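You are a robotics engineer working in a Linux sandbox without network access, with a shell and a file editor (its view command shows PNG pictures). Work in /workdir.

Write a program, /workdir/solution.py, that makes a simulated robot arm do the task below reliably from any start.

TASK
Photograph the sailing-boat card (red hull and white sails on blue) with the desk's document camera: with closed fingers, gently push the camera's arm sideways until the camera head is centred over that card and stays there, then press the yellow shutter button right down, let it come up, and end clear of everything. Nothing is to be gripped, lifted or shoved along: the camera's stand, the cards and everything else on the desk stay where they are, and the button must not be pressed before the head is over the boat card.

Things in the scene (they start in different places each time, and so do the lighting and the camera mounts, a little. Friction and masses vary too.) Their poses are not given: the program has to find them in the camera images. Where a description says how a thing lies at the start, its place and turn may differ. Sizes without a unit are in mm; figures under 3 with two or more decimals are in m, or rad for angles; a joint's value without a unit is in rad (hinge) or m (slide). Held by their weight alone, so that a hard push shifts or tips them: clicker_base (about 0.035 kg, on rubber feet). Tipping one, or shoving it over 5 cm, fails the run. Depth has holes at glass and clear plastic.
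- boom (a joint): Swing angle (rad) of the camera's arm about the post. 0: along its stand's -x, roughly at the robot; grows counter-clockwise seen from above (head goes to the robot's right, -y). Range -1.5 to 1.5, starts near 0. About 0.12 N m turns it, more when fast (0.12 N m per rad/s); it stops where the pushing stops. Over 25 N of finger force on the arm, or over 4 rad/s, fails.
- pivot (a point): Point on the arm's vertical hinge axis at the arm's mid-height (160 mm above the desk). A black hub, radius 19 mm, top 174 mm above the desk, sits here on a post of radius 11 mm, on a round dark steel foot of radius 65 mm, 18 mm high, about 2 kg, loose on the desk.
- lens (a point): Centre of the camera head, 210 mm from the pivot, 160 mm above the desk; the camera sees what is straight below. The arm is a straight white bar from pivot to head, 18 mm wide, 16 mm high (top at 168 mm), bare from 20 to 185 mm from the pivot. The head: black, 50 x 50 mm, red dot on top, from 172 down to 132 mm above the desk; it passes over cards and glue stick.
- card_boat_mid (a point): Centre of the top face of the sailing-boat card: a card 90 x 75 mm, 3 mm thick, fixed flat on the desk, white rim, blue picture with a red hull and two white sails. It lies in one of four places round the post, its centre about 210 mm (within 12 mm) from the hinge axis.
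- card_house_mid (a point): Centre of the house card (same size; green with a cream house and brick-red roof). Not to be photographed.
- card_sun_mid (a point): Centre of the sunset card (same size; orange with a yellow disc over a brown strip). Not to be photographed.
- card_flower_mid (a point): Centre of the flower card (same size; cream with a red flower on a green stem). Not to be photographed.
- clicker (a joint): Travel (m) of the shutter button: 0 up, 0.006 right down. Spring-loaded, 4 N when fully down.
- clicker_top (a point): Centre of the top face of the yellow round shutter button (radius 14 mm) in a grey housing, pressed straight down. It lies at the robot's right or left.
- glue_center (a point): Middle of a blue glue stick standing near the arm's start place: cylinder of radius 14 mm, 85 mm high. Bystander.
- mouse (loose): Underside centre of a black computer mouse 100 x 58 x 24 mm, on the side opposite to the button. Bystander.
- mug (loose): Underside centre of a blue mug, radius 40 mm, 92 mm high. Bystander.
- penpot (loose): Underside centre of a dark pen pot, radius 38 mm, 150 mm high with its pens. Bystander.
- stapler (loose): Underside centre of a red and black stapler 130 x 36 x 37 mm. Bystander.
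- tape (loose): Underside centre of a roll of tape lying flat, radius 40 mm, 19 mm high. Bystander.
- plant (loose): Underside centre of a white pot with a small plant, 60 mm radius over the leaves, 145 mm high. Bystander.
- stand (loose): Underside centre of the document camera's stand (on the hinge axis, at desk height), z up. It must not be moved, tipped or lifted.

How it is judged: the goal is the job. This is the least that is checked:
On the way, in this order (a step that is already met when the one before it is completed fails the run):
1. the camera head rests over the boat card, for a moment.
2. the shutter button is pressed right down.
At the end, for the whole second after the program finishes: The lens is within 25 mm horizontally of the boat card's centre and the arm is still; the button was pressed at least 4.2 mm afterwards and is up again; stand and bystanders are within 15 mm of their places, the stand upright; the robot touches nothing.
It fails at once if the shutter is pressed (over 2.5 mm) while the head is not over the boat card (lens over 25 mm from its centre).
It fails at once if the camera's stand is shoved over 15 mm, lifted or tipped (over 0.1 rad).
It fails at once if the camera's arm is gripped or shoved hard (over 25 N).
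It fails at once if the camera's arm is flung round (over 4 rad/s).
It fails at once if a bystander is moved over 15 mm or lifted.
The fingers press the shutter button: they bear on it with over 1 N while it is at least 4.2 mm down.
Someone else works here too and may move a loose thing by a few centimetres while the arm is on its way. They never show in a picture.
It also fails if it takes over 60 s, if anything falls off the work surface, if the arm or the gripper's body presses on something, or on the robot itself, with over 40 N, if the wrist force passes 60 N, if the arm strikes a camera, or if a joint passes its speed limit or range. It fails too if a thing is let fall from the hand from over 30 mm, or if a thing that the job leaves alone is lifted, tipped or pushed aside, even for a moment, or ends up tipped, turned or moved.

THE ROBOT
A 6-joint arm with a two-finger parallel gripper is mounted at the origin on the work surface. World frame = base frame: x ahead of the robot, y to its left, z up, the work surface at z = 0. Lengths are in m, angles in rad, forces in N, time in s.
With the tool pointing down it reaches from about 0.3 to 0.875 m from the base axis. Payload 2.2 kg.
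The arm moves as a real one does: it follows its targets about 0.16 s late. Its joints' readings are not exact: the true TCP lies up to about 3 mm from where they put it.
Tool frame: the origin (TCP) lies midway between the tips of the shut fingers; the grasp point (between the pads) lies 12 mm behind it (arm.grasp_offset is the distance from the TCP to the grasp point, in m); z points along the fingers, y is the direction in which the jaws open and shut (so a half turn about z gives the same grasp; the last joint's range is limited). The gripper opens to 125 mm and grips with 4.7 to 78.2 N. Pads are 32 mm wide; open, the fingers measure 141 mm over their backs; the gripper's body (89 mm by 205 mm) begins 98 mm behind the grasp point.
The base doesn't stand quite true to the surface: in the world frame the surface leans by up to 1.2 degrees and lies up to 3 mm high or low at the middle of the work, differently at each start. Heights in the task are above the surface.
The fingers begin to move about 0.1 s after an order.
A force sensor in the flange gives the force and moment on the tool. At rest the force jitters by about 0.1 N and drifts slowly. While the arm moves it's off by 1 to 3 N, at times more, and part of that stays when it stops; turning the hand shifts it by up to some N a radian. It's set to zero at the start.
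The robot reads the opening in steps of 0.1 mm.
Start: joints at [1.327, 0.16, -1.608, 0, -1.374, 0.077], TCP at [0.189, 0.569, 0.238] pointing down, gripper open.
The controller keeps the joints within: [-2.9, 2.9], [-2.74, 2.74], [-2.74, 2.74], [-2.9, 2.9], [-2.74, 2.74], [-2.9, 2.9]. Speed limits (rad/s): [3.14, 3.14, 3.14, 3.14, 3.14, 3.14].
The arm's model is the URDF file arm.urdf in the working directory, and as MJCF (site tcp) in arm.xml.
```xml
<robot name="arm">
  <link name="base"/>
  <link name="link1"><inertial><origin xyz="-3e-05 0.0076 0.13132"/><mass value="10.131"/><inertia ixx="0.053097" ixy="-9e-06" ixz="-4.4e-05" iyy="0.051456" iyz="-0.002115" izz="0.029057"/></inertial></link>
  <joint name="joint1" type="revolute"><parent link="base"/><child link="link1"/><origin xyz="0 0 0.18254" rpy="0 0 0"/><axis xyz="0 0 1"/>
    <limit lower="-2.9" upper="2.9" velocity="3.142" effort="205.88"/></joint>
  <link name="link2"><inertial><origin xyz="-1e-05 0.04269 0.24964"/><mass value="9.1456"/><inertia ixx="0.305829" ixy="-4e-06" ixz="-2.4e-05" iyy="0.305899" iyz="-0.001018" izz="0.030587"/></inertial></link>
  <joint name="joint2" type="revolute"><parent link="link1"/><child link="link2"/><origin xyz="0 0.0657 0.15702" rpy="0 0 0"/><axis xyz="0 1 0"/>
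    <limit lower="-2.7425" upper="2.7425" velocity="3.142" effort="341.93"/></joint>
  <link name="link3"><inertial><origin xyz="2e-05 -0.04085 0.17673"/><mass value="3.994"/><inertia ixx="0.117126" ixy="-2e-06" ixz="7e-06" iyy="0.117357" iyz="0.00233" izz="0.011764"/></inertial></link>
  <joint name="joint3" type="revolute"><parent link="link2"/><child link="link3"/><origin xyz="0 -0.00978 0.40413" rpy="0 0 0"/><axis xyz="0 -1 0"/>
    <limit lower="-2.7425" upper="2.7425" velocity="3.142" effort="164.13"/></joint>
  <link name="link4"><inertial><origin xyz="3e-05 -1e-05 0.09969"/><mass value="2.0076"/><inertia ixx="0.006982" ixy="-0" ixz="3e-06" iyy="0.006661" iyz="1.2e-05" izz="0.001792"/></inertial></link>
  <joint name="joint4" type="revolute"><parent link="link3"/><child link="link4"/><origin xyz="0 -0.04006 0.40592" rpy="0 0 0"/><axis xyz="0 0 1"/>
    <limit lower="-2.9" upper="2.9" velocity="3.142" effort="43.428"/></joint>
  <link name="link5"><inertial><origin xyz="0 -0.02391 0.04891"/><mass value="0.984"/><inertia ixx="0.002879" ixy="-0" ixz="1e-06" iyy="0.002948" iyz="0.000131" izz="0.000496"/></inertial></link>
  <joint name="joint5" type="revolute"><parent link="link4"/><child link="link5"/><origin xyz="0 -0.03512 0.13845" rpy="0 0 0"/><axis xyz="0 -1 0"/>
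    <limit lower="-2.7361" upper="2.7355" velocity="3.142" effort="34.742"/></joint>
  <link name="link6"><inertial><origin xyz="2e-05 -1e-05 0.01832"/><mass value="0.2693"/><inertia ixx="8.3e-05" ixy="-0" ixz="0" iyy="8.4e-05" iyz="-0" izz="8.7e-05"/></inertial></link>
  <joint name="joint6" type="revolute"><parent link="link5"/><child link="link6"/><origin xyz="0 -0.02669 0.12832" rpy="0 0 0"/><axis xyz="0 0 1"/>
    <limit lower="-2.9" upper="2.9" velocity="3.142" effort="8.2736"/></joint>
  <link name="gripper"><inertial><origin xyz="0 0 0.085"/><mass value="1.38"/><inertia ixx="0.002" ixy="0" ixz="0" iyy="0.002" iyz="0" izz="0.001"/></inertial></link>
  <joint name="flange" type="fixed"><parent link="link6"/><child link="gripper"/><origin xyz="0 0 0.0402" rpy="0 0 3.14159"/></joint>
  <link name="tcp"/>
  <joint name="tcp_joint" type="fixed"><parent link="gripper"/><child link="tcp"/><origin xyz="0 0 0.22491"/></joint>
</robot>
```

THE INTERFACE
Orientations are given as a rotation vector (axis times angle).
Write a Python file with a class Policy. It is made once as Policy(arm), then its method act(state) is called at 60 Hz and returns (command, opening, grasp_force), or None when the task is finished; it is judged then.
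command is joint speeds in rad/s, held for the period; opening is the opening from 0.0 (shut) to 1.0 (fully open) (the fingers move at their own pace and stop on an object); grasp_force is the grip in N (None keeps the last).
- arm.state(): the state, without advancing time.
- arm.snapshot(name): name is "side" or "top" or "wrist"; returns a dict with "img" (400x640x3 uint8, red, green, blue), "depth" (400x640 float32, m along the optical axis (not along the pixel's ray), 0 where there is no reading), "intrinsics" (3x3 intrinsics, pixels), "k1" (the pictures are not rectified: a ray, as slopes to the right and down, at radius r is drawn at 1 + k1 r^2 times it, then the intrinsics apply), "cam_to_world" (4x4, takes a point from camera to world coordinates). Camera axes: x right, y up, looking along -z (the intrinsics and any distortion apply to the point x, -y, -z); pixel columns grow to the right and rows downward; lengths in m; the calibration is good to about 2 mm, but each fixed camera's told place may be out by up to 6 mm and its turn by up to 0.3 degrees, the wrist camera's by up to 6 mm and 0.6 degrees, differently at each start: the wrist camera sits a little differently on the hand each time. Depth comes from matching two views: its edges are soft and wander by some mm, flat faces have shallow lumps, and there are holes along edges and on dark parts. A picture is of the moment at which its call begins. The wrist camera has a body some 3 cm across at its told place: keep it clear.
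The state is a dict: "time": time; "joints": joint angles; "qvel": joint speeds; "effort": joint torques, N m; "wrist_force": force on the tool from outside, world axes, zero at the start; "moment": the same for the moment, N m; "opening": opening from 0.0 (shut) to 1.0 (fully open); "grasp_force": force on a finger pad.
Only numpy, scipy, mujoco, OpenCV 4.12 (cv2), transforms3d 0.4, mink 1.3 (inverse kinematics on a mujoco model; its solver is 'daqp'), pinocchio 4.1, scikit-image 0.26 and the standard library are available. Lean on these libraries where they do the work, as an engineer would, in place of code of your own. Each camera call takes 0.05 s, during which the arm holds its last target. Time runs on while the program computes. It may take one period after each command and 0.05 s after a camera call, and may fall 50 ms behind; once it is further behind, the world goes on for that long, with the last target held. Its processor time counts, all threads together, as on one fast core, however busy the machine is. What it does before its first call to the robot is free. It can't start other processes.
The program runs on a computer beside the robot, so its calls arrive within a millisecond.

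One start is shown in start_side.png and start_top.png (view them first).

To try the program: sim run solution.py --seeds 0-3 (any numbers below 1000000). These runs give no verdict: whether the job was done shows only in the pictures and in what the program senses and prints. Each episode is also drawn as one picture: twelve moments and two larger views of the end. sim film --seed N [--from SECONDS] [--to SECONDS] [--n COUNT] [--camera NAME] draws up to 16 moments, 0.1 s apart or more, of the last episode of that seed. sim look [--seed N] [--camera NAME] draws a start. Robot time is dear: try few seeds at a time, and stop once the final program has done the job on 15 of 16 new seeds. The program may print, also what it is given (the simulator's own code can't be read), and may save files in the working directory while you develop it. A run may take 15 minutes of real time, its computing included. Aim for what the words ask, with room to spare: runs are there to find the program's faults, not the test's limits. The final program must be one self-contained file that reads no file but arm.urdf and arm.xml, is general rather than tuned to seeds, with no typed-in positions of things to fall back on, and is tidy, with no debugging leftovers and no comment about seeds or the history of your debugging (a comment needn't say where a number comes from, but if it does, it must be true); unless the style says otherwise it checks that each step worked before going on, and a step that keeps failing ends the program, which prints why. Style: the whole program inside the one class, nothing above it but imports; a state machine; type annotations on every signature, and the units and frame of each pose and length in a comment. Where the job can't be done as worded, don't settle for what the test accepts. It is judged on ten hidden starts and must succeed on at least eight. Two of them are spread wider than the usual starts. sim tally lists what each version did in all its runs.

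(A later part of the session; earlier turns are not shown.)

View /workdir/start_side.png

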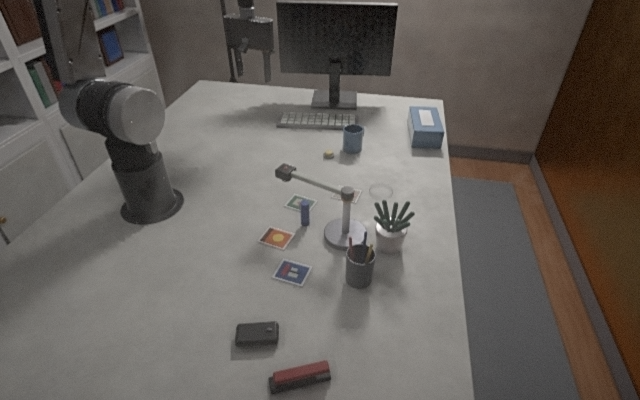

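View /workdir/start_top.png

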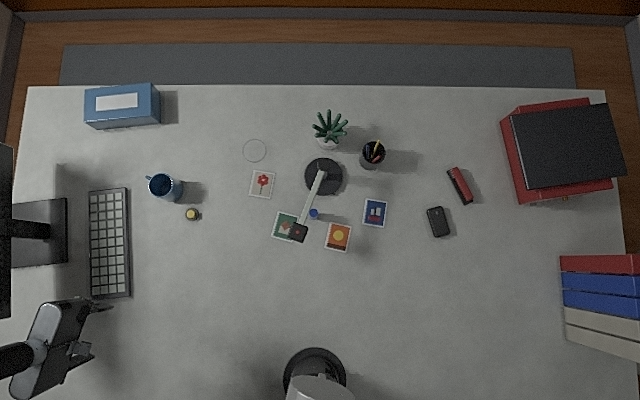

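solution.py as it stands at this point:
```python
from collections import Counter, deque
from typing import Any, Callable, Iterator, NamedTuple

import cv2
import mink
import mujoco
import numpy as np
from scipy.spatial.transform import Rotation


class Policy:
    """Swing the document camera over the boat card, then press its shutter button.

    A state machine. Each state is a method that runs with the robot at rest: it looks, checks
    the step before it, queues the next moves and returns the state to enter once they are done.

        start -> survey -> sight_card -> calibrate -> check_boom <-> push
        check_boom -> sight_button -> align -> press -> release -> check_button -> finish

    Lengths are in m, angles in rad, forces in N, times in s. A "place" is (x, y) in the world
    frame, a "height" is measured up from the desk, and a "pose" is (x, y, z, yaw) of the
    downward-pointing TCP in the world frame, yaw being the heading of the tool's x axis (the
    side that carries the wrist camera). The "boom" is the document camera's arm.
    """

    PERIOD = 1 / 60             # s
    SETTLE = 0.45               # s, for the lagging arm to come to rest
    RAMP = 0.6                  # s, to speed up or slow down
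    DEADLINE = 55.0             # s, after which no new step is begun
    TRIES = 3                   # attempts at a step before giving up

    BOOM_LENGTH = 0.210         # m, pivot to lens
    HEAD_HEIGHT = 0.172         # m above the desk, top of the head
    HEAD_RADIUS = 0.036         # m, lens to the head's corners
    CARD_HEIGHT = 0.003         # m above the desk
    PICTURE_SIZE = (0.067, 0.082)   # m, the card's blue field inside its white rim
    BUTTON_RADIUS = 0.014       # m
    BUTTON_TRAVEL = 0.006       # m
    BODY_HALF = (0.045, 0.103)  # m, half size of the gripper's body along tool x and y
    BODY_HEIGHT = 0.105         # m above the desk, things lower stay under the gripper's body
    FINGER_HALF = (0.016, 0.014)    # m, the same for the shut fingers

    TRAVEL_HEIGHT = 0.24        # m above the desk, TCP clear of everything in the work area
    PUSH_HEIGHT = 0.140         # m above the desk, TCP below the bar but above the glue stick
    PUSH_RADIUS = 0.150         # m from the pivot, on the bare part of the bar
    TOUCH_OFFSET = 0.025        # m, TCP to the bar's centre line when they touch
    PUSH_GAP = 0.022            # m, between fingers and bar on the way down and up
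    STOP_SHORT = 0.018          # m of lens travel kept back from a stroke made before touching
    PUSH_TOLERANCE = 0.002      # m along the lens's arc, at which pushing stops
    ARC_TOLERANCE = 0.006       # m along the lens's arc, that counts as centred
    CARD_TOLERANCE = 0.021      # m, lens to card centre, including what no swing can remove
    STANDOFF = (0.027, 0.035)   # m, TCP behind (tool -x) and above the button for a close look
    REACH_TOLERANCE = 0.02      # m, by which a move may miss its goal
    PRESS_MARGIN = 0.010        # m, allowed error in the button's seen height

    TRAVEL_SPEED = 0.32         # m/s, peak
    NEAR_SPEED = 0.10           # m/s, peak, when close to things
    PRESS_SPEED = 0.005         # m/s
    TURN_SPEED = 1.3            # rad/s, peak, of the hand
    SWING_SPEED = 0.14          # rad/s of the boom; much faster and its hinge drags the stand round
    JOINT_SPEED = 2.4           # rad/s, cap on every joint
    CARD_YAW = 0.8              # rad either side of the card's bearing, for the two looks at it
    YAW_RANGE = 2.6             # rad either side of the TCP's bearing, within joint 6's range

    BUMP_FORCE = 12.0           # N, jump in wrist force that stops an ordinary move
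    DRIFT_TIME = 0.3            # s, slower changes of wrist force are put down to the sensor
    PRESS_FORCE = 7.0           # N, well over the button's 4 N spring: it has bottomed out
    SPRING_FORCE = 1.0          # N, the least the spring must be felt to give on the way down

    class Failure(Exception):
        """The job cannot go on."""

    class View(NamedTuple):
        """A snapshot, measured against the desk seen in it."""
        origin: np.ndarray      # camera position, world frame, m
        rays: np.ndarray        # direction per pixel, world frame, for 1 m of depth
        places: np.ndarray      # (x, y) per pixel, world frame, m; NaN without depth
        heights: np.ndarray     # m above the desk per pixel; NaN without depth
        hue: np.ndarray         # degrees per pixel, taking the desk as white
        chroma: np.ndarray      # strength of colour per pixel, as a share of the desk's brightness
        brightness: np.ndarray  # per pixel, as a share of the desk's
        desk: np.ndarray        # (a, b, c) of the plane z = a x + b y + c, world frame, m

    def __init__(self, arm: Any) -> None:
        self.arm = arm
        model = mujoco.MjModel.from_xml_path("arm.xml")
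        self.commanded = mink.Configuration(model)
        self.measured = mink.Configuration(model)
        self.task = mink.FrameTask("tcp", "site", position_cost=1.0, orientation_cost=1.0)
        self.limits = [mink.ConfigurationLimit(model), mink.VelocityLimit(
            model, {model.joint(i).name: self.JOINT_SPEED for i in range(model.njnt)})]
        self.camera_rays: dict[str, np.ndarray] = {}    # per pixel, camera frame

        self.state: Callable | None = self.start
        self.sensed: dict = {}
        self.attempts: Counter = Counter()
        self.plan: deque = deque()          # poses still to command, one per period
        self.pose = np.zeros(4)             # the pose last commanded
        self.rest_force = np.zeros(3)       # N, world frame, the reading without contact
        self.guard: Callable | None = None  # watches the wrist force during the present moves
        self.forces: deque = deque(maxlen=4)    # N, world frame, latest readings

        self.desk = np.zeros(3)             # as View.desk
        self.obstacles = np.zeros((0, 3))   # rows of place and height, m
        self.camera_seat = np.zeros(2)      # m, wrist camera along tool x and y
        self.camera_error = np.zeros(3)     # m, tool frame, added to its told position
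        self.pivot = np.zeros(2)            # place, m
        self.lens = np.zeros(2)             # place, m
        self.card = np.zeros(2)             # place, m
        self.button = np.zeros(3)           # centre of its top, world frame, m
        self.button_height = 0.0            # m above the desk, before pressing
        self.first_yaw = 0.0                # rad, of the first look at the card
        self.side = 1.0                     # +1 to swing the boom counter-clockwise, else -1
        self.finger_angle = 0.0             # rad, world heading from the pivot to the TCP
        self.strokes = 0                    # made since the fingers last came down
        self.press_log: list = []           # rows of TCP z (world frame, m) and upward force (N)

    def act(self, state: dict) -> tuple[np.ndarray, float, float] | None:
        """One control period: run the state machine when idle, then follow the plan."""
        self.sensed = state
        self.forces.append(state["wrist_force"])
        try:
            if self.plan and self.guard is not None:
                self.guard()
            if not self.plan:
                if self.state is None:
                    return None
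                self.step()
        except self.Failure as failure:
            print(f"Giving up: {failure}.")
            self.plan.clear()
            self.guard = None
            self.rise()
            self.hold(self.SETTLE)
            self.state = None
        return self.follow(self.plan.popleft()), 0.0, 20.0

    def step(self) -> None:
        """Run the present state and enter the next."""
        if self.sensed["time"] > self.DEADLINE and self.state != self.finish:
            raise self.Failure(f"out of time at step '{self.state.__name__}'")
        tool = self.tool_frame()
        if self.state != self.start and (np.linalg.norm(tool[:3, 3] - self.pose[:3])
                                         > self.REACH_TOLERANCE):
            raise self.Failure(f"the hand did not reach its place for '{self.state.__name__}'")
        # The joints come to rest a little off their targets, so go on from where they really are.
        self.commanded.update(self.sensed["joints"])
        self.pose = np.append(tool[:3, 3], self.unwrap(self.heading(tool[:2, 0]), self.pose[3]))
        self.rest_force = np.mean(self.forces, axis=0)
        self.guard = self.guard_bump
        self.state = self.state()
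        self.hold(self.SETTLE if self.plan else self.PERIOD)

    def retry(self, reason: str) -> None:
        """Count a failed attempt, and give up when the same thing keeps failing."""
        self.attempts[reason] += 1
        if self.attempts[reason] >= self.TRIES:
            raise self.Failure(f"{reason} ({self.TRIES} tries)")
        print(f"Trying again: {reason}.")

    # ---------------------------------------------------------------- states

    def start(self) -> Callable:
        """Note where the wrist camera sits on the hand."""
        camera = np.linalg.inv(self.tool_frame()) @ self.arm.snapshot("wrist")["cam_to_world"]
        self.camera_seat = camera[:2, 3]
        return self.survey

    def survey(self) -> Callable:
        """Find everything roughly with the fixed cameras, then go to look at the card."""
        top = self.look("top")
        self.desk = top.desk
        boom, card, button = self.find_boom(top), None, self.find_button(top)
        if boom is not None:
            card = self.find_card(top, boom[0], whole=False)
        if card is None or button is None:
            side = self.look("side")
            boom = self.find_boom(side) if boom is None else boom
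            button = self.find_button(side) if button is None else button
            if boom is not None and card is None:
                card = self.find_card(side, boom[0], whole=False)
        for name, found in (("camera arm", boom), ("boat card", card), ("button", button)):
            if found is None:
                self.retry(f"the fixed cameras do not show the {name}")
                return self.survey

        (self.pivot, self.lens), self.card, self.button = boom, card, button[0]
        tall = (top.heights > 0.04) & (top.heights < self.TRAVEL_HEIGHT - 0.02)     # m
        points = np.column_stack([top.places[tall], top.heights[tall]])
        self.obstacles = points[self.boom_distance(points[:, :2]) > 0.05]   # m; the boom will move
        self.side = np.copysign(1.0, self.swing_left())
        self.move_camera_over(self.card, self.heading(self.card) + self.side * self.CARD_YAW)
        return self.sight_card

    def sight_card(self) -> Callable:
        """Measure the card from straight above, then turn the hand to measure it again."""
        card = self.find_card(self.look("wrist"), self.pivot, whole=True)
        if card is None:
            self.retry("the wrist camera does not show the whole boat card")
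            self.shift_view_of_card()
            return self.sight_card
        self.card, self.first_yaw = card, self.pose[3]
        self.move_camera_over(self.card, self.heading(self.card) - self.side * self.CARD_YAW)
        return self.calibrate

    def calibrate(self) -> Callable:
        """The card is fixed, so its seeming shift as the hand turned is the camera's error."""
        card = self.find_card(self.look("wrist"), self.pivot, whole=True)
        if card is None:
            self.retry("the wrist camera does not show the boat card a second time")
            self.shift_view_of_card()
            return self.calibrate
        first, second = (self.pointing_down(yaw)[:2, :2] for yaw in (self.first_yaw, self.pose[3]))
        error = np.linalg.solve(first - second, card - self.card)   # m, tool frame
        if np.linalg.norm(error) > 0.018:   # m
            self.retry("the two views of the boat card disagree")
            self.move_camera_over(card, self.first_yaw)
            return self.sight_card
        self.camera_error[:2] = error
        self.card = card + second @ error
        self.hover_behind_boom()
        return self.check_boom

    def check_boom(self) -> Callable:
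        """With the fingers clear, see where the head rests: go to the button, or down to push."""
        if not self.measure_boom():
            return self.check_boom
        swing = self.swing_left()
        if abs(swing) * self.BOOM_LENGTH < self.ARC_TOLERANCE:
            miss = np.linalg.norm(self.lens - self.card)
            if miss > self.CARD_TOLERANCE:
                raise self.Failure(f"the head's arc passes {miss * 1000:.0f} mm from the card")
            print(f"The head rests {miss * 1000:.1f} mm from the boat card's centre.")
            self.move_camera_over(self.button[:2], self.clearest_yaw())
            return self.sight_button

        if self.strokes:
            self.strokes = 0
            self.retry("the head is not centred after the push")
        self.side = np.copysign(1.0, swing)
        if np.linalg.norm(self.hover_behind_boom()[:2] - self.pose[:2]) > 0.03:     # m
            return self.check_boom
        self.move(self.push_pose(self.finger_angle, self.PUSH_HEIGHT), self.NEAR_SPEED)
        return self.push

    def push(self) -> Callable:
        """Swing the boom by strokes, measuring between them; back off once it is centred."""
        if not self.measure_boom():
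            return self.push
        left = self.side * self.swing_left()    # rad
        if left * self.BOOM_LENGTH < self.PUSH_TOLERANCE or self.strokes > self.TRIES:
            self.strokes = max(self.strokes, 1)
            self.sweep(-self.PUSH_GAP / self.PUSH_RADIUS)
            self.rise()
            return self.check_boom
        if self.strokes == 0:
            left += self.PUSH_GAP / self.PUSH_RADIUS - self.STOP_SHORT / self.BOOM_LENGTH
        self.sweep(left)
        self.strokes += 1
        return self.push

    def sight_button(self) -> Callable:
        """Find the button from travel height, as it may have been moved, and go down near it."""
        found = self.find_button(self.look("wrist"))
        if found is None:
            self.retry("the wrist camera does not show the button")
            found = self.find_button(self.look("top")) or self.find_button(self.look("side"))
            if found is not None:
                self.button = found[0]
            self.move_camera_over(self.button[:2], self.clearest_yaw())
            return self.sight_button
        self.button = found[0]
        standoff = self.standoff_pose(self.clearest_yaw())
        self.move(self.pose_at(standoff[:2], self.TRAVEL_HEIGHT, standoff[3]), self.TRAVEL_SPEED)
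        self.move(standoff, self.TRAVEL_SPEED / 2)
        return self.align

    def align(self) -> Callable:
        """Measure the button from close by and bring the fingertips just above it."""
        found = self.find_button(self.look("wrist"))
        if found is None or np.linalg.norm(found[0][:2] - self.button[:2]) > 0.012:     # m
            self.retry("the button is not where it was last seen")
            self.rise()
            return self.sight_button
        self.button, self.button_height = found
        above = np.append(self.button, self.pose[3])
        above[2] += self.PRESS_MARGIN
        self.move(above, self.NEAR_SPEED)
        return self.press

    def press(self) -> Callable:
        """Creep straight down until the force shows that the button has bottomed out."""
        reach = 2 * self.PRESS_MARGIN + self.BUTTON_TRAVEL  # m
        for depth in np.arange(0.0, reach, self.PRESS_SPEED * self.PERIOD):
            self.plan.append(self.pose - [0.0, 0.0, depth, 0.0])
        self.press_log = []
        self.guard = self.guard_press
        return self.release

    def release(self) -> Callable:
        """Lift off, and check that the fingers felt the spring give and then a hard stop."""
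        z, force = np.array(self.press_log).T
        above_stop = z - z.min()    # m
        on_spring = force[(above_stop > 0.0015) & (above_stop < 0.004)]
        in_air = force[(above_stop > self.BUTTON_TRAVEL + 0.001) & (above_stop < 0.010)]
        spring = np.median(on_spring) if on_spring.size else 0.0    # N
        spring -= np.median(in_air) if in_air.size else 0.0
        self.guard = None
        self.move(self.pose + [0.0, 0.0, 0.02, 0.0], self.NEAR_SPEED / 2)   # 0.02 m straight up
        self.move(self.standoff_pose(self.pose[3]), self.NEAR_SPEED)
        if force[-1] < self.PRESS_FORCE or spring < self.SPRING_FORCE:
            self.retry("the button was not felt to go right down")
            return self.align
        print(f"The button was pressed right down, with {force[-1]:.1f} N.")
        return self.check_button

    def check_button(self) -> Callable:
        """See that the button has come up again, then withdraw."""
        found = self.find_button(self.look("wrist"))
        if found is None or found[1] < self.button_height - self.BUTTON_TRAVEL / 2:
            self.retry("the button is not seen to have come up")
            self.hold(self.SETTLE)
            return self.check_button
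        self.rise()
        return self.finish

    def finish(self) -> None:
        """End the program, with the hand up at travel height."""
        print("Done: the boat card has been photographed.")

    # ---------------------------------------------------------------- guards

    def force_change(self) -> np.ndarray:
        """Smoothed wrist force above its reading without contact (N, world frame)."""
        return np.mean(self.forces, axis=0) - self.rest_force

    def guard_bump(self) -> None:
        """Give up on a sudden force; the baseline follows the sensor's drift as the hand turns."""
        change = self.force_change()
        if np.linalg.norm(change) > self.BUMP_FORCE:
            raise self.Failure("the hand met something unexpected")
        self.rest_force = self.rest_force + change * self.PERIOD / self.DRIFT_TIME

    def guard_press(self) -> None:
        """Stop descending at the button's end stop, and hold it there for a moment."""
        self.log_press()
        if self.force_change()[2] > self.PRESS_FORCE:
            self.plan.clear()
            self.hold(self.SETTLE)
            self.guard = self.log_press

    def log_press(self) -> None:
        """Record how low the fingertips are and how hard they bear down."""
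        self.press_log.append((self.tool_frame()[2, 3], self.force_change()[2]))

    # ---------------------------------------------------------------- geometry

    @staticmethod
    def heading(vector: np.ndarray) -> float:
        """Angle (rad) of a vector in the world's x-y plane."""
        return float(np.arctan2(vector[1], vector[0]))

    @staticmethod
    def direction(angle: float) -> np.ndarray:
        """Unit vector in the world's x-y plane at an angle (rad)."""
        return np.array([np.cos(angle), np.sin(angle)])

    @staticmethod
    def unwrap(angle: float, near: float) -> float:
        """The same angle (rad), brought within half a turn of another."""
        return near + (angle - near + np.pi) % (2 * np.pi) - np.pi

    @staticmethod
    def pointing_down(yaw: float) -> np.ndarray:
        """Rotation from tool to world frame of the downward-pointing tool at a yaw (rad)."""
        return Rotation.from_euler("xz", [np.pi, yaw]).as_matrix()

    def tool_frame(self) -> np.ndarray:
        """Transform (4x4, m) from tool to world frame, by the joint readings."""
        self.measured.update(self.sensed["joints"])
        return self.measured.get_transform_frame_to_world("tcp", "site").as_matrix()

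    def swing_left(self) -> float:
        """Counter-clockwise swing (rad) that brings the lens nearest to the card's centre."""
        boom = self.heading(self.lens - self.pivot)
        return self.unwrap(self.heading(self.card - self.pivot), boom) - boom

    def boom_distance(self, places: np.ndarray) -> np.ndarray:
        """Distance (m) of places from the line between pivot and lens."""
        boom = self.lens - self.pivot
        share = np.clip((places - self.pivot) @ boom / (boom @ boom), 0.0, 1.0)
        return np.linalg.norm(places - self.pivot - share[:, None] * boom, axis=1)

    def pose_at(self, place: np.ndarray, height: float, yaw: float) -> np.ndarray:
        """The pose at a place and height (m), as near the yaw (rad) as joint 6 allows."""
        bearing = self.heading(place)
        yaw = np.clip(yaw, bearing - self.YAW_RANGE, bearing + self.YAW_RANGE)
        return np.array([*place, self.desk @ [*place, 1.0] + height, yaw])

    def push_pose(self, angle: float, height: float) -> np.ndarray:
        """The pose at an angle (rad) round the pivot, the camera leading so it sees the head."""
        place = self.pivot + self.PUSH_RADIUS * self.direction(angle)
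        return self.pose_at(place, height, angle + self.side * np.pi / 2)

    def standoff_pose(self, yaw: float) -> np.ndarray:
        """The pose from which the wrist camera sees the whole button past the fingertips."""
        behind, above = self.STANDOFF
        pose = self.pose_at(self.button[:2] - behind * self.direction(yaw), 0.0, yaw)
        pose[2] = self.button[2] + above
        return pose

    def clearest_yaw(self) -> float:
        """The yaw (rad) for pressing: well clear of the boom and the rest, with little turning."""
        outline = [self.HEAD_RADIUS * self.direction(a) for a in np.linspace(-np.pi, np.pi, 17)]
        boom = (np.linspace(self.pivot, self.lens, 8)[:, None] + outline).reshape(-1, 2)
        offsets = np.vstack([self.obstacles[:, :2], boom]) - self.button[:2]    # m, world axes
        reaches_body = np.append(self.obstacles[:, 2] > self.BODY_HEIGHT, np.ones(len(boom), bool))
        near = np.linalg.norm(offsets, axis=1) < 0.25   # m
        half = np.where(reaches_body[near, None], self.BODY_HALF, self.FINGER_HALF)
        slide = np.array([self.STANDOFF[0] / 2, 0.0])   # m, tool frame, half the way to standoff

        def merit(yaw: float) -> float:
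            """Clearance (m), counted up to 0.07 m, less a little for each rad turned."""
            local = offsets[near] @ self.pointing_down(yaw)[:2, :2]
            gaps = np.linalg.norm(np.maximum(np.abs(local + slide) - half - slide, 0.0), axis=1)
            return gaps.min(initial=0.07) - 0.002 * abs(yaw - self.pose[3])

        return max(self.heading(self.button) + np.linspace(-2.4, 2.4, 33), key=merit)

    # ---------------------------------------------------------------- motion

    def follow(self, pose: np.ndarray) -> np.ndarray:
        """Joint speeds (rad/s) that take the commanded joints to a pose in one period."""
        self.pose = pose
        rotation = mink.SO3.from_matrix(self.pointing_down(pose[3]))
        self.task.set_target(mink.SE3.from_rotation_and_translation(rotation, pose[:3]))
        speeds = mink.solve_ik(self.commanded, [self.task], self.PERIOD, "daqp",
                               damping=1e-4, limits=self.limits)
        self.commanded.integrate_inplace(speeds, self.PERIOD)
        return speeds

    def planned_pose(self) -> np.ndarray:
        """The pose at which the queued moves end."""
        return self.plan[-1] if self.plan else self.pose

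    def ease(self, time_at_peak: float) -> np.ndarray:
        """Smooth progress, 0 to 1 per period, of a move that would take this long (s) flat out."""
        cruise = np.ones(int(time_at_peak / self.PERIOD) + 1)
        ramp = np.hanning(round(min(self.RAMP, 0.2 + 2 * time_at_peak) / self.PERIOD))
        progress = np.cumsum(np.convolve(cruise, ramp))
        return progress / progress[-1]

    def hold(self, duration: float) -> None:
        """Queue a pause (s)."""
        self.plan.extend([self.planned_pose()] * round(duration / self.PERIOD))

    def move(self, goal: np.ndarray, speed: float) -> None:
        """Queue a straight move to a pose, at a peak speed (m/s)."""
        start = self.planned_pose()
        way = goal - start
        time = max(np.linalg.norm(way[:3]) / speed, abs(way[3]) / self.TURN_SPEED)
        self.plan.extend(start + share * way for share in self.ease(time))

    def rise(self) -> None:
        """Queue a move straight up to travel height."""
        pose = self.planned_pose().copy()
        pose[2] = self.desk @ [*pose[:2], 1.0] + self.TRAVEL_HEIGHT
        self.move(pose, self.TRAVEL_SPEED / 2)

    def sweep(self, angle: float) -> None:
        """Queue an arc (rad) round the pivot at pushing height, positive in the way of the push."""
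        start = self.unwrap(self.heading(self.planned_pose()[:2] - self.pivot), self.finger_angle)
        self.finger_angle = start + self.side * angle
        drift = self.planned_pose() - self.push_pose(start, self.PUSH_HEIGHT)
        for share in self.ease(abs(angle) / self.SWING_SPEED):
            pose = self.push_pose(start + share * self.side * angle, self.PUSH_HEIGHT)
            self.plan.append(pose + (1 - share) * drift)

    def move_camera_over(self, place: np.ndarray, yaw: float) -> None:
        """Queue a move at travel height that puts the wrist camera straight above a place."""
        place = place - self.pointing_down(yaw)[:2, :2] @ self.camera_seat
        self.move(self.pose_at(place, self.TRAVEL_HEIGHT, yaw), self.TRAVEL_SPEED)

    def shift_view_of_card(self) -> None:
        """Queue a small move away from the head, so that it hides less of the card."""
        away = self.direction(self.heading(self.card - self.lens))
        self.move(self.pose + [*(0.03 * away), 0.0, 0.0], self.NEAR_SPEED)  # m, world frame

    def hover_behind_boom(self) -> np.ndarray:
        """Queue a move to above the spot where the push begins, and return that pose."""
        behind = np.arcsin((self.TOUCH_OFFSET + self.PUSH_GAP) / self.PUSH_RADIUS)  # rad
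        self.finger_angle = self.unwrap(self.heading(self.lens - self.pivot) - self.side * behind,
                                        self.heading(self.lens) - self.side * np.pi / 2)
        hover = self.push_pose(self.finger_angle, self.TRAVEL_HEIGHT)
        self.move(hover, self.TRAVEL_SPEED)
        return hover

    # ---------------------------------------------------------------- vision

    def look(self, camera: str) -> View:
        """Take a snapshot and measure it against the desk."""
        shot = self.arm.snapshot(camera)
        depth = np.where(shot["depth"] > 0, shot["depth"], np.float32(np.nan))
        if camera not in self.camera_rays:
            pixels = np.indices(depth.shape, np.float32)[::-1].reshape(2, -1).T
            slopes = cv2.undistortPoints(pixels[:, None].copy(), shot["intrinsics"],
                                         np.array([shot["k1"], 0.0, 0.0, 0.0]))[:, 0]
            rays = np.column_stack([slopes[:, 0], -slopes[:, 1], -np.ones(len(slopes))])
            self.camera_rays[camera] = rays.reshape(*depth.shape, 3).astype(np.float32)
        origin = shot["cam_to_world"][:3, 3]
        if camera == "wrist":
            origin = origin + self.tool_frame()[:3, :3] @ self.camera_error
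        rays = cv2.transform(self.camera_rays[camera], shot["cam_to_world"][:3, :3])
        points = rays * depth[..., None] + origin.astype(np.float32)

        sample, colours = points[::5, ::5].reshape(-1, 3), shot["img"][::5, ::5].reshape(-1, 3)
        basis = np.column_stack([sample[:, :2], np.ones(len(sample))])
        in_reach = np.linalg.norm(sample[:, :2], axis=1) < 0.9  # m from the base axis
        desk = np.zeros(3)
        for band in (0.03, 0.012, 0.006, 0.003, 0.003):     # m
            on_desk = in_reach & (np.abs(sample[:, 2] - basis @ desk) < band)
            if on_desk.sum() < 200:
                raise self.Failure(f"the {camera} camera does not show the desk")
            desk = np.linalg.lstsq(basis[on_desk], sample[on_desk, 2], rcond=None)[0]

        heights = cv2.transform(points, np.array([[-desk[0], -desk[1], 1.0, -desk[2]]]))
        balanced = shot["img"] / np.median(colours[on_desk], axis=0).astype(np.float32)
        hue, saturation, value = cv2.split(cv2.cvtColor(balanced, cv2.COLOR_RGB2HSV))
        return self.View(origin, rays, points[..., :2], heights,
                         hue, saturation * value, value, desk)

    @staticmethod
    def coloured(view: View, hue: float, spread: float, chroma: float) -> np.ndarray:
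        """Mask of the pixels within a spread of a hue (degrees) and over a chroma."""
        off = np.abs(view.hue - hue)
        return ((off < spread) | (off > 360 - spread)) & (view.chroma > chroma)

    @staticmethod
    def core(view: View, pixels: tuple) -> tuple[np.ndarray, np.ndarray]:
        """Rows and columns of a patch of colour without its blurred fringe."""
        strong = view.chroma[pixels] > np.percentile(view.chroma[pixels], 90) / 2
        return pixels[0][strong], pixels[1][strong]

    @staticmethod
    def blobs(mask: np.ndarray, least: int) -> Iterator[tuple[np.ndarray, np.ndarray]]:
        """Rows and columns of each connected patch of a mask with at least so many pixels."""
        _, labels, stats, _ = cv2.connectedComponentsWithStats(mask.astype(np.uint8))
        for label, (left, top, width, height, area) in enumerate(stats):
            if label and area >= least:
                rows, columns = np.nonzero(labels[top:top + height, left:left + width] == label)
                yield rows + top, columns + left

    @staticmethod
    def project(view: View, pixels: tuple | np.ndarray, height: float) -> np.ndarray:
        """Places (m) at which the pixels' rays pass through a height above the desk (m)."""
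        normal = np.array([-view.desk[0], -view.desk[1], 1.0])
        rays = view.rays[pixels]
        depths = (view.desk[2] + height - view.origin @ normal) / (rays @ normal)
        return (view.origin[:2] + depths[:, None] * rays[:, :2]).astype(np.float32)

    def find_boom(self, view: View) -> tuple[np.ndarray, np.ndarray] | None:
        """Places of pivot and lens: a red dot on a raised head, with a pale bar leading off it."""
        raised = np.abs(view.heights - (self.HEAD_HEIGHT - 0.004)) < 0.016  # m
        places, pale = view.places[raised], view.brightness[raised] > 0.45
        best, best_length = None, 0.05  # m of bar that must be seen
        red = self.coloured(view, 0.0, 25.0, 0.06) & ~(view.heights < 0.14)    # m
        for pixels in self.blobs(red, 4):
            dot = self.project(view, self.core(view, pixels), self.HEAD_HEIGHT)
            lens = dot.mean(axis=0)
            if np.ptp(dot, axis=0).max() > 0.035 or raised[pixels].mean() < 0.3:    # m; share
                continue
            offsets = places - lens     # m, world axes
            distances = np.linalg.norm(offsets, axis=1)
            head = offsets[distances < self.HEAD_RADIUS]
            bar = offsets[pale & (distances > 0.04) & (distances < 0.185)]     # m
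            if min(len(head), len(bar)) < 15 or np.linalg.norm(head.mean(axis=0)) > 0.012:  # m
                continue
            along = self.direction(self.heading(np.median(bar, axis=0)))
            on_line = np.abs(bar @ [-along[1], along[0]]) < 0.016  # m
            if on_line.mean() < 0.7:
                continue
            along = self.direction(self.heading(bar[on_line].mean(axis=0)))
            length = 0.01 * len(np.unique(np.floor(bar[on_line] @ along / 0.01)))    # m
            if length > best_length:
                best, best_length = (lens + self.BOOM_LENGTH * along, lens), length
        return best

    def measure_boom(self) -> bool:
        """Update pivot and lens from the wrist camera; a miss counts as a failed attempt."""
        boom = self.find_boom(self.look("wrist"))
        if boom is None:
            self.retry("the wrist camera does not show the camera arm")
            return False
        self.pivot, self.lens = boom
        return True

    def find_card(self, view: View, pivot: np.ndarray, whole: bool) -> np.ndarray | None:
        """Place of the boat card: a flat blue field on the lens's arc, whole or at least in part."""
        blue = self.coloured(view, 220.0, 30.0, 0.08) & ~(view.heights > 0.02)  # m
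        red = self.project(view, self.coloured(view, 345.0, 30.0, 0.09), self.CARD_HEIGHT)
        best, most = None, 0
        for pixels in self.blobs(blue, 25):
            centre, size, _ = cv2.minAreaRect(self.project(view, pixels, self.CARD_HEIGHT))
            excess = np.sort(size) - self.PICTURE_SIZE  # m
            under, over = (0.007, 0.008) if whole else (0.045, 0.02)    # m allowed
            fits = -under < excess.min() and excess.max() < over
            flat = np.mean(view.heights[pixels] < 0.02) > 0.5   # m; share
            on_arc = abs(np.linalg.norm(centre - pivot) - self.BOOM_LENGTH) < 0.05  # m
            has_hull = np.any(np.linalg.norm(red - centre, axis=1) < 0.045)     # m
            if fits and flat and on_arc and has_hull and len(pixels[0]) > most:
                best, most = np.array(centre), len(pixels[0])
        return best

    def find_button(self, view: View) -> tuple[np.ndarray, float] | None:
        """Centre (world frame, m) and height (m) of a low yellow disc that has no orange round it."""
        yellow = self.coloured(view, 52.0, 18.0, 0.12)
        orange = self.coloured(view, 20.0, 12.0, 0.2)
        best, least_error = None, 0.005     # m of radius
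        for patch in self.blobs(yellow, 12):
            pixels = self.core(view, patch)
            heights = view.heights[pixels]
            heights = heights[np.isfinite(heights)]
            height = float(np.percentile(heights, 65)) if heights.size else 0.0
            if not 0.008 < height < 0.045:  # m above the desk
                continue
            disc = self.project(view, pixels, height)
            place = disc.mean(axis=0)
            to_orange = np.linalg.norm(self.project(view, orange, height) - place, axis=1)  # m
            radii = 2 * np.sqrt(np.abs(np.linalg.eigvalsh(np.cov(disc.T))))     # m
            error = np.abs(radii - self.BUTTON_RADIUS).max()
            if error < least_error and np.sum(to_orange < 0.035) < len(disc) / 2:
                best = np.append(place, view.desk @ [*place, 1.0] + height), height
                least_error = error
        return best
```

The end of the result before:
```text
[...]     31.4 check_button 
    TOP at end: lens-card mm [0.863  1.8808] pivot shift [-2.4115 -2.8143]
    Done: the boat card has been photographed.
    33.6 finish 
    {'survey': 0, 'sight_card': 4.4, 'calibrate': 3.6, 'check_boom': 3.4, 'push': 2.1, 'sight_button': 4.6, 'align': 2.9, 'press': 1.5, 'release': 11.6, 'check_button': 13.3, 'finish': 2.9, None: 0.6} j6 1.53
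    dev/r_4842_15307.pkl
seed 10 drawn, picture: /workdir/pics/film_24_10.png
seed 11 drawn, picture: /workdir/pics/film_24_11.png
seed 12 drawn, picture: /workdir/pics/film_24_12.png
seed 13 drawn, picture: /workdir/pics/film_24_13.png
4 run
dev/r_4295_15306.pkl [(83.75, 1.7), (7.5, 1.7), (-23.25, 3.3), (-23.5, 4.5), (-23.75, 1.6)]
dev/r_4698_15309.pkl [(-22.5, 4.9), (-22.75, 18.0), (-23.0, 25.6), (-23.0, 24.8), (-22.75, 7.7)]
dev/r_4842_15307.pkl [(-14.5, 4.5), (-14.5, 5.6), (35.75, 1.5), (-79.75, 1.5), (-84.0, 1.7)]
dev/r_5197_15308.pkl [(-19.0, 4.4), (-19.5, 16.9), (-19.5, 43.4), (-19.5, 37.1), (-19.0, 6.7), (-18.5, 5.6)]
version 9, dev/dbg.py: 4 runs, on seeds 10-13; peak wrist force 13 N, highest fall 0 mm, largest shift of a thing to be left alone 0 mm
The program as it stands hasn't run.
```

```bash
cd /workdir; cat > dev/one.py <<'E'
import sys;sys.path.insert(0,'.')
from solution import Policy
import pickle,numpy as np,cv2
class A:
    def snapshot(s,n): return s.d
a=A();p=Policy(a)
S,L=pickle.load(open(sys.argv[1],'rb'))
st,n,d,q,e=[s for s in S if s[0]=='check_boom'][1]
a.d=d;p.sensed={'joints':q};p.camera_error=e;v=p.look(n)
red=p.coloured(v,0.,25.,.06)&~(v.heights<.14);raised=abs(v.heights-.168)<.016
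for px in p.blobs(red,4): print(len(px[0]),np.mean(px,1),v.chroma[px].max(),raised[px].mean(),p.project(v,px,.172).mean(0))
im=d['img'][...,::-1].copy();im2=im.copy();im2[raised]=im2[raised]//2+(0,90,0);im2[red]=(255,0,255)
cv2.imwrite('dev/m.png',cv2.resize(np.hstack([im[30:260,180:520],im2[30:260,180:520]]),None,fx=2.8,fy=2.8))
E
python dev/one.py dev/r_5197*
```

View /workdir/dev/m.png

```text
142 [ 16.75352113 160.1971831 ] 0.50064784 0.2535211267605634 [ 0.70720756 -0.12477189]
6 [ 19.16666667 175.5       ] 0.13171045 0.0 [ 0.69711477 -0.12866627]
28 [ 25.5        183.39285714] 0.21408731 0.0 [ 0.6904046  -0.12767006]
7 [ 29.71428571 175.        ] 0.17854492 0.0 [ 0.6943034  -0.12223302]
267 [123.56554307 412.51685393] 0.57617545 0.9925093632958801 [ 0.5147969  -0.15213856]
57 [149.31578947 374.75438596] 0.3475564 0.42105263157894735 [ 0.5289262  -0.12185978]
48 [244.625      394.45833333] 0.07289683 0.0 [ 0.4755211  -0.06630925]
222 [313.39189189 247.06756757] 0.6894746 0.0 [0.54855996 0.04506279]
65 [315.50769231 150.16923077] 0.26256183 0.0 [0.6171937  0.08766992]
```

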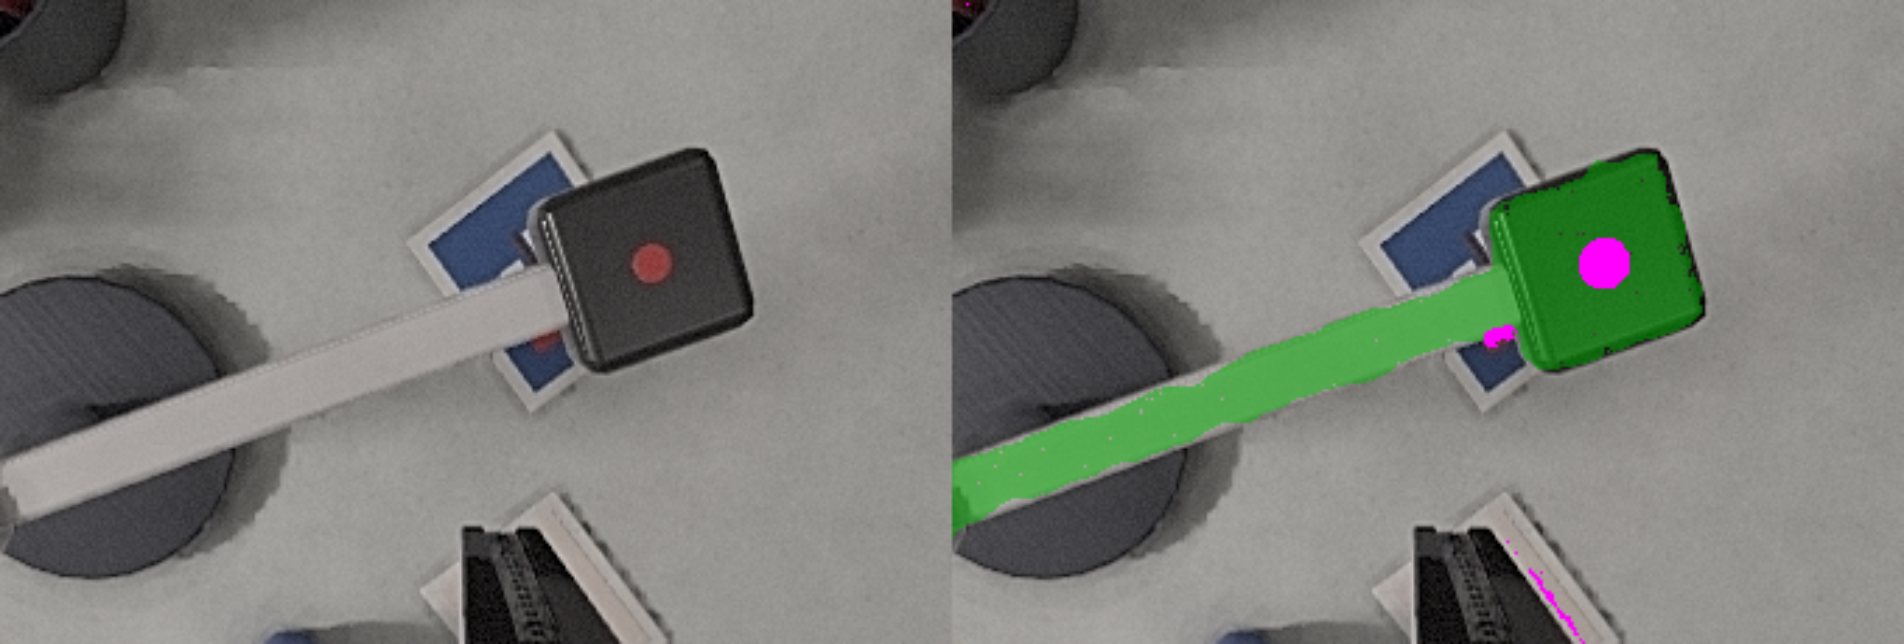

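```bash
cd /workdir; cat > dev/ed.py <<'E'
s=open('solution.py').read()
def rep(a,b):
    global s
    assert s.count(a)==1,a
    s=s.replace(a,b)
i=s.index("    def find_boom(");j=s.index("    def measure_boom(")
s=s[:i]+'''    def find_boom(self, view: View) -> tuple[np.ndarray, np.ndarray] | None:
        """Places of pivot and lens: a red dot amid a raised head, and a pale bar leading off it."""
        raised = np.abs(view.heights - (self.HEAD_HEIGHT - 0.004)) < 0.016  # m, head and bar tops
        pale = view.brightness > 0.45
        could_be_head = (raised | (np.isnan(view.heights) & ~pale)).ravel()
        at_head_height = self.project(view, np.ones_like(raised), self.HEAD_HEIGHT)
        red = self.coloured(view, 0.0, 25.0, 0.06) & ~(view.heights < 0.14)     # m
        best, best_cover = None, 0.8    # share of the ring round the dot that is head
        for pixels in self.blobs(red, 4):
            dot = self.project(view, self.core(view, pixels), self.HEAD_HEIGHT)
            if np.ptp(dot, axis=0).max() > 0.035 or raised[pixels].mean() < 0.3:    # m; share
                continue
            lens = dot.mean(axis=0)
            ring = np.abs(np.linalg.norm(at_head_height - lens, axis=1) - 0.015) < 0.004    # m
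            cover = could_be_head[ring].mean()
            along = self.bar_direction(view.places[raised & pale] - lens)
            if along is not None and cover > best_cover:
                best, best_cover = (lens + self.BOOM_LENGTH * along, lens), cover
        return best

    def bar_direction(self, offsets: np.ndarray) -> np.ndarray | None:
        """Unit vector from lens to pivot, if offsets from the lens (m, world axes) form a bar."""
        distances = np.linalg.norm(offsets, axis=1)
        bar = offsets[(distances > 0.04) & (distances < 0.185)]     # m, its bare part
        if len(bar) < 15:
            return None
        along = self.direction(self.heading(np.median(bar, axis=0)))
        on_line = np.abs(bar @ [-along[1], along[0]]) < 0.016   # m
        if on_line.mean() < 0.7 or np.ptp(bar[on_line] @ along) < 0.06:     # share; m
            return None
        return self.direction(self.heading(bar[on_line].mean(axis=0)))

'''+s[j:]
rep("Place of the boat card: a flat blue field on the lens's arc, whole or at least in part.","Place of the boat card: a flat blue field on the lens's arc, seen whole or in part.")
rep("of a low yellow disc that has no orange round it.","of a low yellow disc with no orange round it.")
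open('solution.py','w').write(s)
E
python dev/ed.py; awk 'length>100' solution.py
cat > dev/reg.py <<'E'
import sys,time,pickle,glob,numpy as np,cv2
src=open('solution.py').read()
src=src.replace("            if along is not None and cover","            if along is not None: LOG.append(round(float(cover),2))\n            if along is not None and cover")
src=src.replace("            if fits and flat","            if on_arc and flat and has_hull: LOG.append((excess*1000).round().tolist()+[round(float(np.median(view.chroma[pixels])),2)])\n            if fits and flat")
src=src.replace("            if error < least_error and","            LOG.append((round(height*1000),round(float(error)*1000,1),int(np.sum(to_orange<.035)),round(float(np.median(view.hue[pixels])))))\n            if error < least_error and")
LOG=[];exec(src)
class A:
    def snapshot(s,n): return s.d
a=A();p=Policy(a)
def t(f,*k):
    LOG.clear();r=f(*k);return r,('' if r is not None else 'MISS')+str(LOG)
def top(d):
    a.d=d;v=p.look('top');b,l=t(p.find_boom,v);return b[0],f"T{l} {t(p.find_card,v,b[0],False)[1]} {t(p.find_button,v)[1]}"
if len(sys.argv)==1:
  for f in sorted(glob.glob('dev/g_*')): print(top(pickle.load(open(f,'rb'))['top'])[1])
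for f in sys.argv[1:] or glob.glob('dev/r_*')+glob.glob('dev/old/r_*'):
    S,L=pickle.load(open(f,'rb'));piv,o=top(S[1][2]);o+=' |'
    for st,n,d,q,e in S[2:]:
        if n!='wrist': continue
        a.d=d;p.sensed={'joints':q};p.camera_error=e;v=p.look(n)
        o+=' '+(t(p.find_boom,v) if st in('push','check_boom') else t(p.find_card,v,piv,True) if st in('sight_card','calibrate') else t(p.find_button,v))[1]
    print(f[-14:-4],o.replace(', ',','))
E
python dev/reg.py
```

```text
T[0.98] [[3.0, 4.0, 0.2]] [(23, 0.6, 0, 55)]
T[1.0] [[6.0, 4.0, 0.24]] [(16, 0.9, 0, 54)]
T[0.97] [[6.0, 6.0, 0.22]] [(20, 0.6, 0, 51)]
T[0.99] [[6.0, 8.0, 0.21]] [(14, 1.1, 0, 44)]
T[0.98] [[1.0, 2.0, 0.18]] [(20, 0.4, 0, 48)]
T[0.95] [[3.0, 3.0, 0.19]] [(18, 1.1, 0, 46)]
T[0.98] [[6.0, 7.0, 0.22]] [(18, 0.5, 0, 50)]
T[1.0] [[-10.0, -6.0, 0.12]] [(20, 0.5, 0, 49)]
T[1.0] [[8.0, 9.0, 0.2]] [(19, 1.7, 0, 43)]
T[1.0] [[3.0, 2.0, 0.16]] [(21, 0.9, 0, 52)]
4295_15306 T[1.0] [[4.0,2.0,0.2]] [(22,0.6,0,56)] | [[-1.0,-1.0,0.29]] [[-1.0,-1.0,0.28]] [1.0] [1.0] [1.0] [1.0] [1.0] [(23,1.1,0,56)] [(23,1.1,0,56)] [(23,1.1,0,56)]
4698_15309 T[0.94] [[4.0,3.0,0.2]] [(19,0.3,0,59)] | [[-1.0,-1.0,0.35]] [[-1.0,-1.0,0.35]] [1.0] [1.0] [1.0] [1.0] [1.0] [(22,0.9,0,58)] [(23,0.7,0,58)] [(23,0.9,0,58)]
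4842_15307 T[0.93] [[-0.0,-1.0,0.18]] [(21,0.8,0,48)] | [[-2.0,-2.0,0.27]] [[-3.0,-2.0,0.28]] [1.0] [1.0] [1.0] [1.0] [1.0] [(23,0.8,0,48)] [(23,0.8,0,48)] [(23,0.8,0,48)]
5197_15308 T[0.91] [[0.0,0.0,0.18]] [(17,0.4,0,51)] | [[-1.0,-1.0,0.29]] [[-1.0,-1.0,0.3]] [1.0] [1.0] [1.0] [1.0] [1.0,0.61] [1.0] [(22,0.7,0,51)] [(23,0.7,0,51)] [(23,0.7,0,51)]
4747_13685 T[0.97] [[3.0,3.0,0.2]] [(22,0.4,0,55)] | [[-2.0,-2.0,0.25]] [[-2.0,-1.0,0.26],[-53.0,-54.0,0.15]] [1.0] [1.0] [1.0] [1.0] [1.0]
_4826_6770 T[0.96] [[-10.0,-6.0,0.13]] [(19,0.4,0,48)] | [[-3.0,-3.0,0.27]] [[-3.0,-3.0,0.27]] [1.0] [1.0] [1.0] [1.0] [1.0] [(23,0.8,0,50)] [(23,0.8,0,49)] [(23,0.8,0,49)]
4747_14568 T[0.97] [[3.0,3.0,0.2]] [(22,0.4,0,55)] | [[-2.0,-2.0,0.25]] [[-2.0,-1.0,0.26],[-53.0,-54.0,0.15]] [1.0] [1.0] [1.0] [1.0] [1.0]
_6041_6771 T[0.99] [[2.0,3.0,0.2]] [(19,0.6,0,46)] | [[-2.0,-1.0,0.32]] [[-1.0,-2.0,0.33]] [1.0] [1.0] [1.0] [1.0] [1.0] [(22,0.9,0,47)] [(22,0.8,0,47)] [(22,0.8,0,47)]
_4469_6772 T[1.0] [[2.0,3.0,0.16]] [(23,0.9,0,52)] | [[-1.0,-1.0,0.21]] [[-1.0,-1.0,0.24]] [1.0] [1.0] [1.0] [1.0] [1.0] [(23,0.9,0,52)] [(23,1.0,0,53)] [(23,1.0,0,52)]
_6722_6773 T[0.99] [[6.0,7.0,0.22]] [(20,0.7,0,50)] | [[0.0,-0.0,0.33]] [[-0.0,-0.0,0.34]] [1.0] [1.0] [1.0] [1.0] [1.0] [(23,0.7,0,50)] [(23,0.6,0,49)] [(23,0.7,0,49)]
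4746_11871 T[0.98] [[4.0,3.0,0.2]] [(9,3.2,248,45),(21,0.7,0,55)] | [[-2.0,-2.0,0.25]] [[-1.0,-1.0,0.26]] [1.0] [1.0] [1.0] [1.0] [1.0] [(22,0.7,0,55)] [(23,0.6,0,55)] [(23,0.6,0,55)]
```

```bash
cd /workdir; sed -i 's/best, best_cover = None, 0.8    #/best, best_cover = None, 0.75   #/' solution.py; mv dev/r_* dev/old/
cat solution.py dev/wrap.py > dev/e1.py; cat >> dev/e1.py <<'E'
    def push(s):
        s.STOP_SHORT = 0.018 if s.attempts else -0.02
        return super().push()
E
cat solution.py dev/wrap.py > dev/e2.py; cat >> dev/e2.py <<'E'
    n=0
    def survey(s):
        r=super().survey(); s.button=s.button+[.04,-.035,0]; return r
    def sight_button(s):
        s.n+=1
        if s.n>1: return super().sight_button()
        f=s.find_button; s.find_button=lambda v:(f(v)[0]+[*(0.035*s.direction(s.pose[3])),0],0.022)
        r=super().sight_button(); del s.find_button; return r
E
sim run dev/e1.py --seeds 7; sim run dev/e2.py --seeds 9; sim tally | tail -3
```

```text
seed 7: ran (53.83 s, 0.07 s of it while the program computed)
  peaks (forces smoothed over 0.04 s; joint_speed as a share of its limit): {'wrist_N': 11.67, 'joint_speed': 0.45}
  printed:
    0.0 start 
    0.1 survey piv[ 0.683  -0.0697] lens[ 0.4833 -0.0049] left -249.7mm side -1.0 card[0.6681 0.1492] err[0. 0.] btn[ 0.4305 -0.3788  0.016 ] h 0.0000 yaw -0.58
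    3.0 sight_card  card[0.6697 0.1577] err[0. 0.]
    5.3 calibrate  card[0.6723 0.1549] err[0.0037 0.0009]
    7.0 check_boom piv[ 0.6859 -0.0635] lens[0.4859 0.0005] left -251.9mm side -1.0
    9.3 push piv[ 0.6851 -0.0626] lens[0.4849 0.0009] left -253.0mm side -1.0
    20.8 push piv[ 0.6903 -0.0649] lens[0.6934 0.1451] left 20.2mm side -1.0
    Trying again: the head is not centred after the push.
    24.1 check_boom piv[ 0.6877 -0.0644] lens[0.6933 0.1456] left 20.3mm side 1.0
    27.1 check_boom piv[ 0.6851 -0.065 ] lens[0.6904 0.145 ] left 17.5mm side 1.0
    29.4 push piv[ 0.6825 -0.0652] lens[0.6891 0.1447] left 16.3mm side 1.0
    31.4 push piv[ 0.681  -0.0652] lens[0.6881 0.1447] left 15.4mm side 1.0
    33.0 push piv[ 0.681  -0.0653] lens[0.6722 0.1445] left -0.5mm side 1.0
    The head rests 10.1 mm from the boat card's centre.
    36.4 check_boom piv[ 0.6844 -0.0649] lens[0.6735 0.1448] left 0.6mm side 1.0
    39.3 sight_button  btn[ 0.4342 -0.3774  0.0156] h 0.0000 yaw 1.68
    42.2 align  btn[ 0.4318 -0.3749  0.0162] h 0.0225 yaw 1.68
    43.6 press 
    The button was pressed right down, with 11.3 N.
    47.7 release 9.8:-0.1 9.6:0.3 9.3:0.2 7.8:0.3 6.5:1.0 5.5:0.5 4.5:0.5 3.5:0.4 2.5:0.2 1.5:0.8 0.5:0.4 -0.5:0.6 -1.4:1.9 -2.4:1.9 -3.4:2.6 -4.4:2.6 -5.4:3.4 -6.4:3.8 -7.1:6.7 -7.2:11.0 -7.2:11.2
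    50.1 check_button 
    TOP at end: lens-card mm [ 2.0374 -8.8048] pivot shift [0.813  0.5411]
    Done: the boat card has been photographed.
    52.4 finish 
    {'survey': 0, 'sight_card': 4.8, 'calibrate': 4.2, 'check_boom': 3.4, 'push': 2.6, 'sight_button': 4.1, 'align': 3.6, 'press': 1.8, 'release': 11.8, 'check_button': 12.8, 'finish': 2.4, None: 0.4} j6 2.54
    dev/r_6723_20118.pkl
seed 7 drawn, picture: /workdir/pics/film_25_7.png
1 run
seed 9: ran (47.3 s)
  peaks (forces smoothed over 0.04 s; joint_speed as a share of its limit): {'wrist_N': 12.28, 'joint_speed': 0.58}
  printed:
    0.0 start 
    0.1 survey piv[ 0.6336 -0.1663] lens[ 0.4344 -0.0997] left 235.7mm side 1.0 card[ 0.4861 -0.318 ] err[0. 0.] btn[0.5463 0.3525 0.0053] h 0.0000 yaw 0.22
    4.1 sight_card  card[ 0.4839 -0.3198] err[0. 0.]
    6.5 calibrate  card[ 0.4828 -0.3166] err[-0.0003 -0.0034]
    8.2 check_boom piv[ 0.6288 -0.1666] lens[ 0.4299 -0.0994] left 236.1mm side 1.0
    10.5 push piv[ 0.6279 -0.1682] lens[ 0.4295 -0.0995] left 237.2mm side 1.0
    20.1 push piv[ 0.6303 -0.1682] lens[ 0.469  -0.3027] left 19.5mm side 1.0
    21.9 push piv[ 0.6304 -0.168 ] lens[ 0.483  -0.3175] left -0.8mm side 1.0
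    The head rests 2.0 mm from the boat card's centre.
    25.2 check_boom piv[ 0.6298 -0.1665] lens[ 0.4843 -0.3179] left -2.0mm side 1.0
    28.2 sight_button  btn[0.5263 0.3648 0.0211] h 0.0000 yaw -0.59
    Trying again: the button is not where it was last seen.
    30.8 align  btn[0.5263 0.3648 0.0211] h 0.0000 yaw -0.59
    32.9 sight_button  btn[0.4982 0.3855 0.0209] h 0.0000 yaw -0.54
    35.6 align  btn[0.497  0.3848 0.0206] h 0.0225 yaw -0.54
    37.1 press 
    The button was pressed right down, with 10.5 N.
    41.4 release 9.9:0.0 9.6:0.1 8.8:0.2 8.0:-0.1 6.8:-0.0 5.5:0.3 4.5:0.3 3.4:0.0 2.4:0.1 1.4:0.3 0.4:0.6 -0.6:0.2 -1.6:0.3 -2.4:1.7 -3.4:1.8 -4.5:2.4 -5.5:3.1 -6.5:3.9 -7.5:3.9 -8.0:6.3 -8.1:10.3 -8.1:10.6
    43.8 check_button 
    TOP at end: lens-card mm [ 2.4654 -2.5336] pivot shift [-1.215  -1.2194]
    Done: the boat card has been photographed.
    45.9 finish 
    {'survey': 0, 'sight_card': 4.4, 'calibrate': 3.9, 'check_boom': 3.7, 'push': 2.2, 'sight_button': 3.8, 'align': 2.9, 'press': 1.5, 'release': 11.3, 'check_button': 12.7, 'finish': 2.5, None: 0.2} j6 2.16
    dev/r_4827_21335.pkl
seed 9 drawn, picture: /workdir/pics/film_26_9.png
1 run
version 10, dev/e1.py: 1 runs, on seeds 7; peak wrist force 12 N, highest fall 0 mm, largest shift of a thing to be left alone 0 mm
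version 11, dev/e2.py: 1 runs, on seeds 9; peak wrist force 12 N, highest fall 0 mm, largest shift of a thing to be left alone 0 mm
The program as it stands hasn't run.
```

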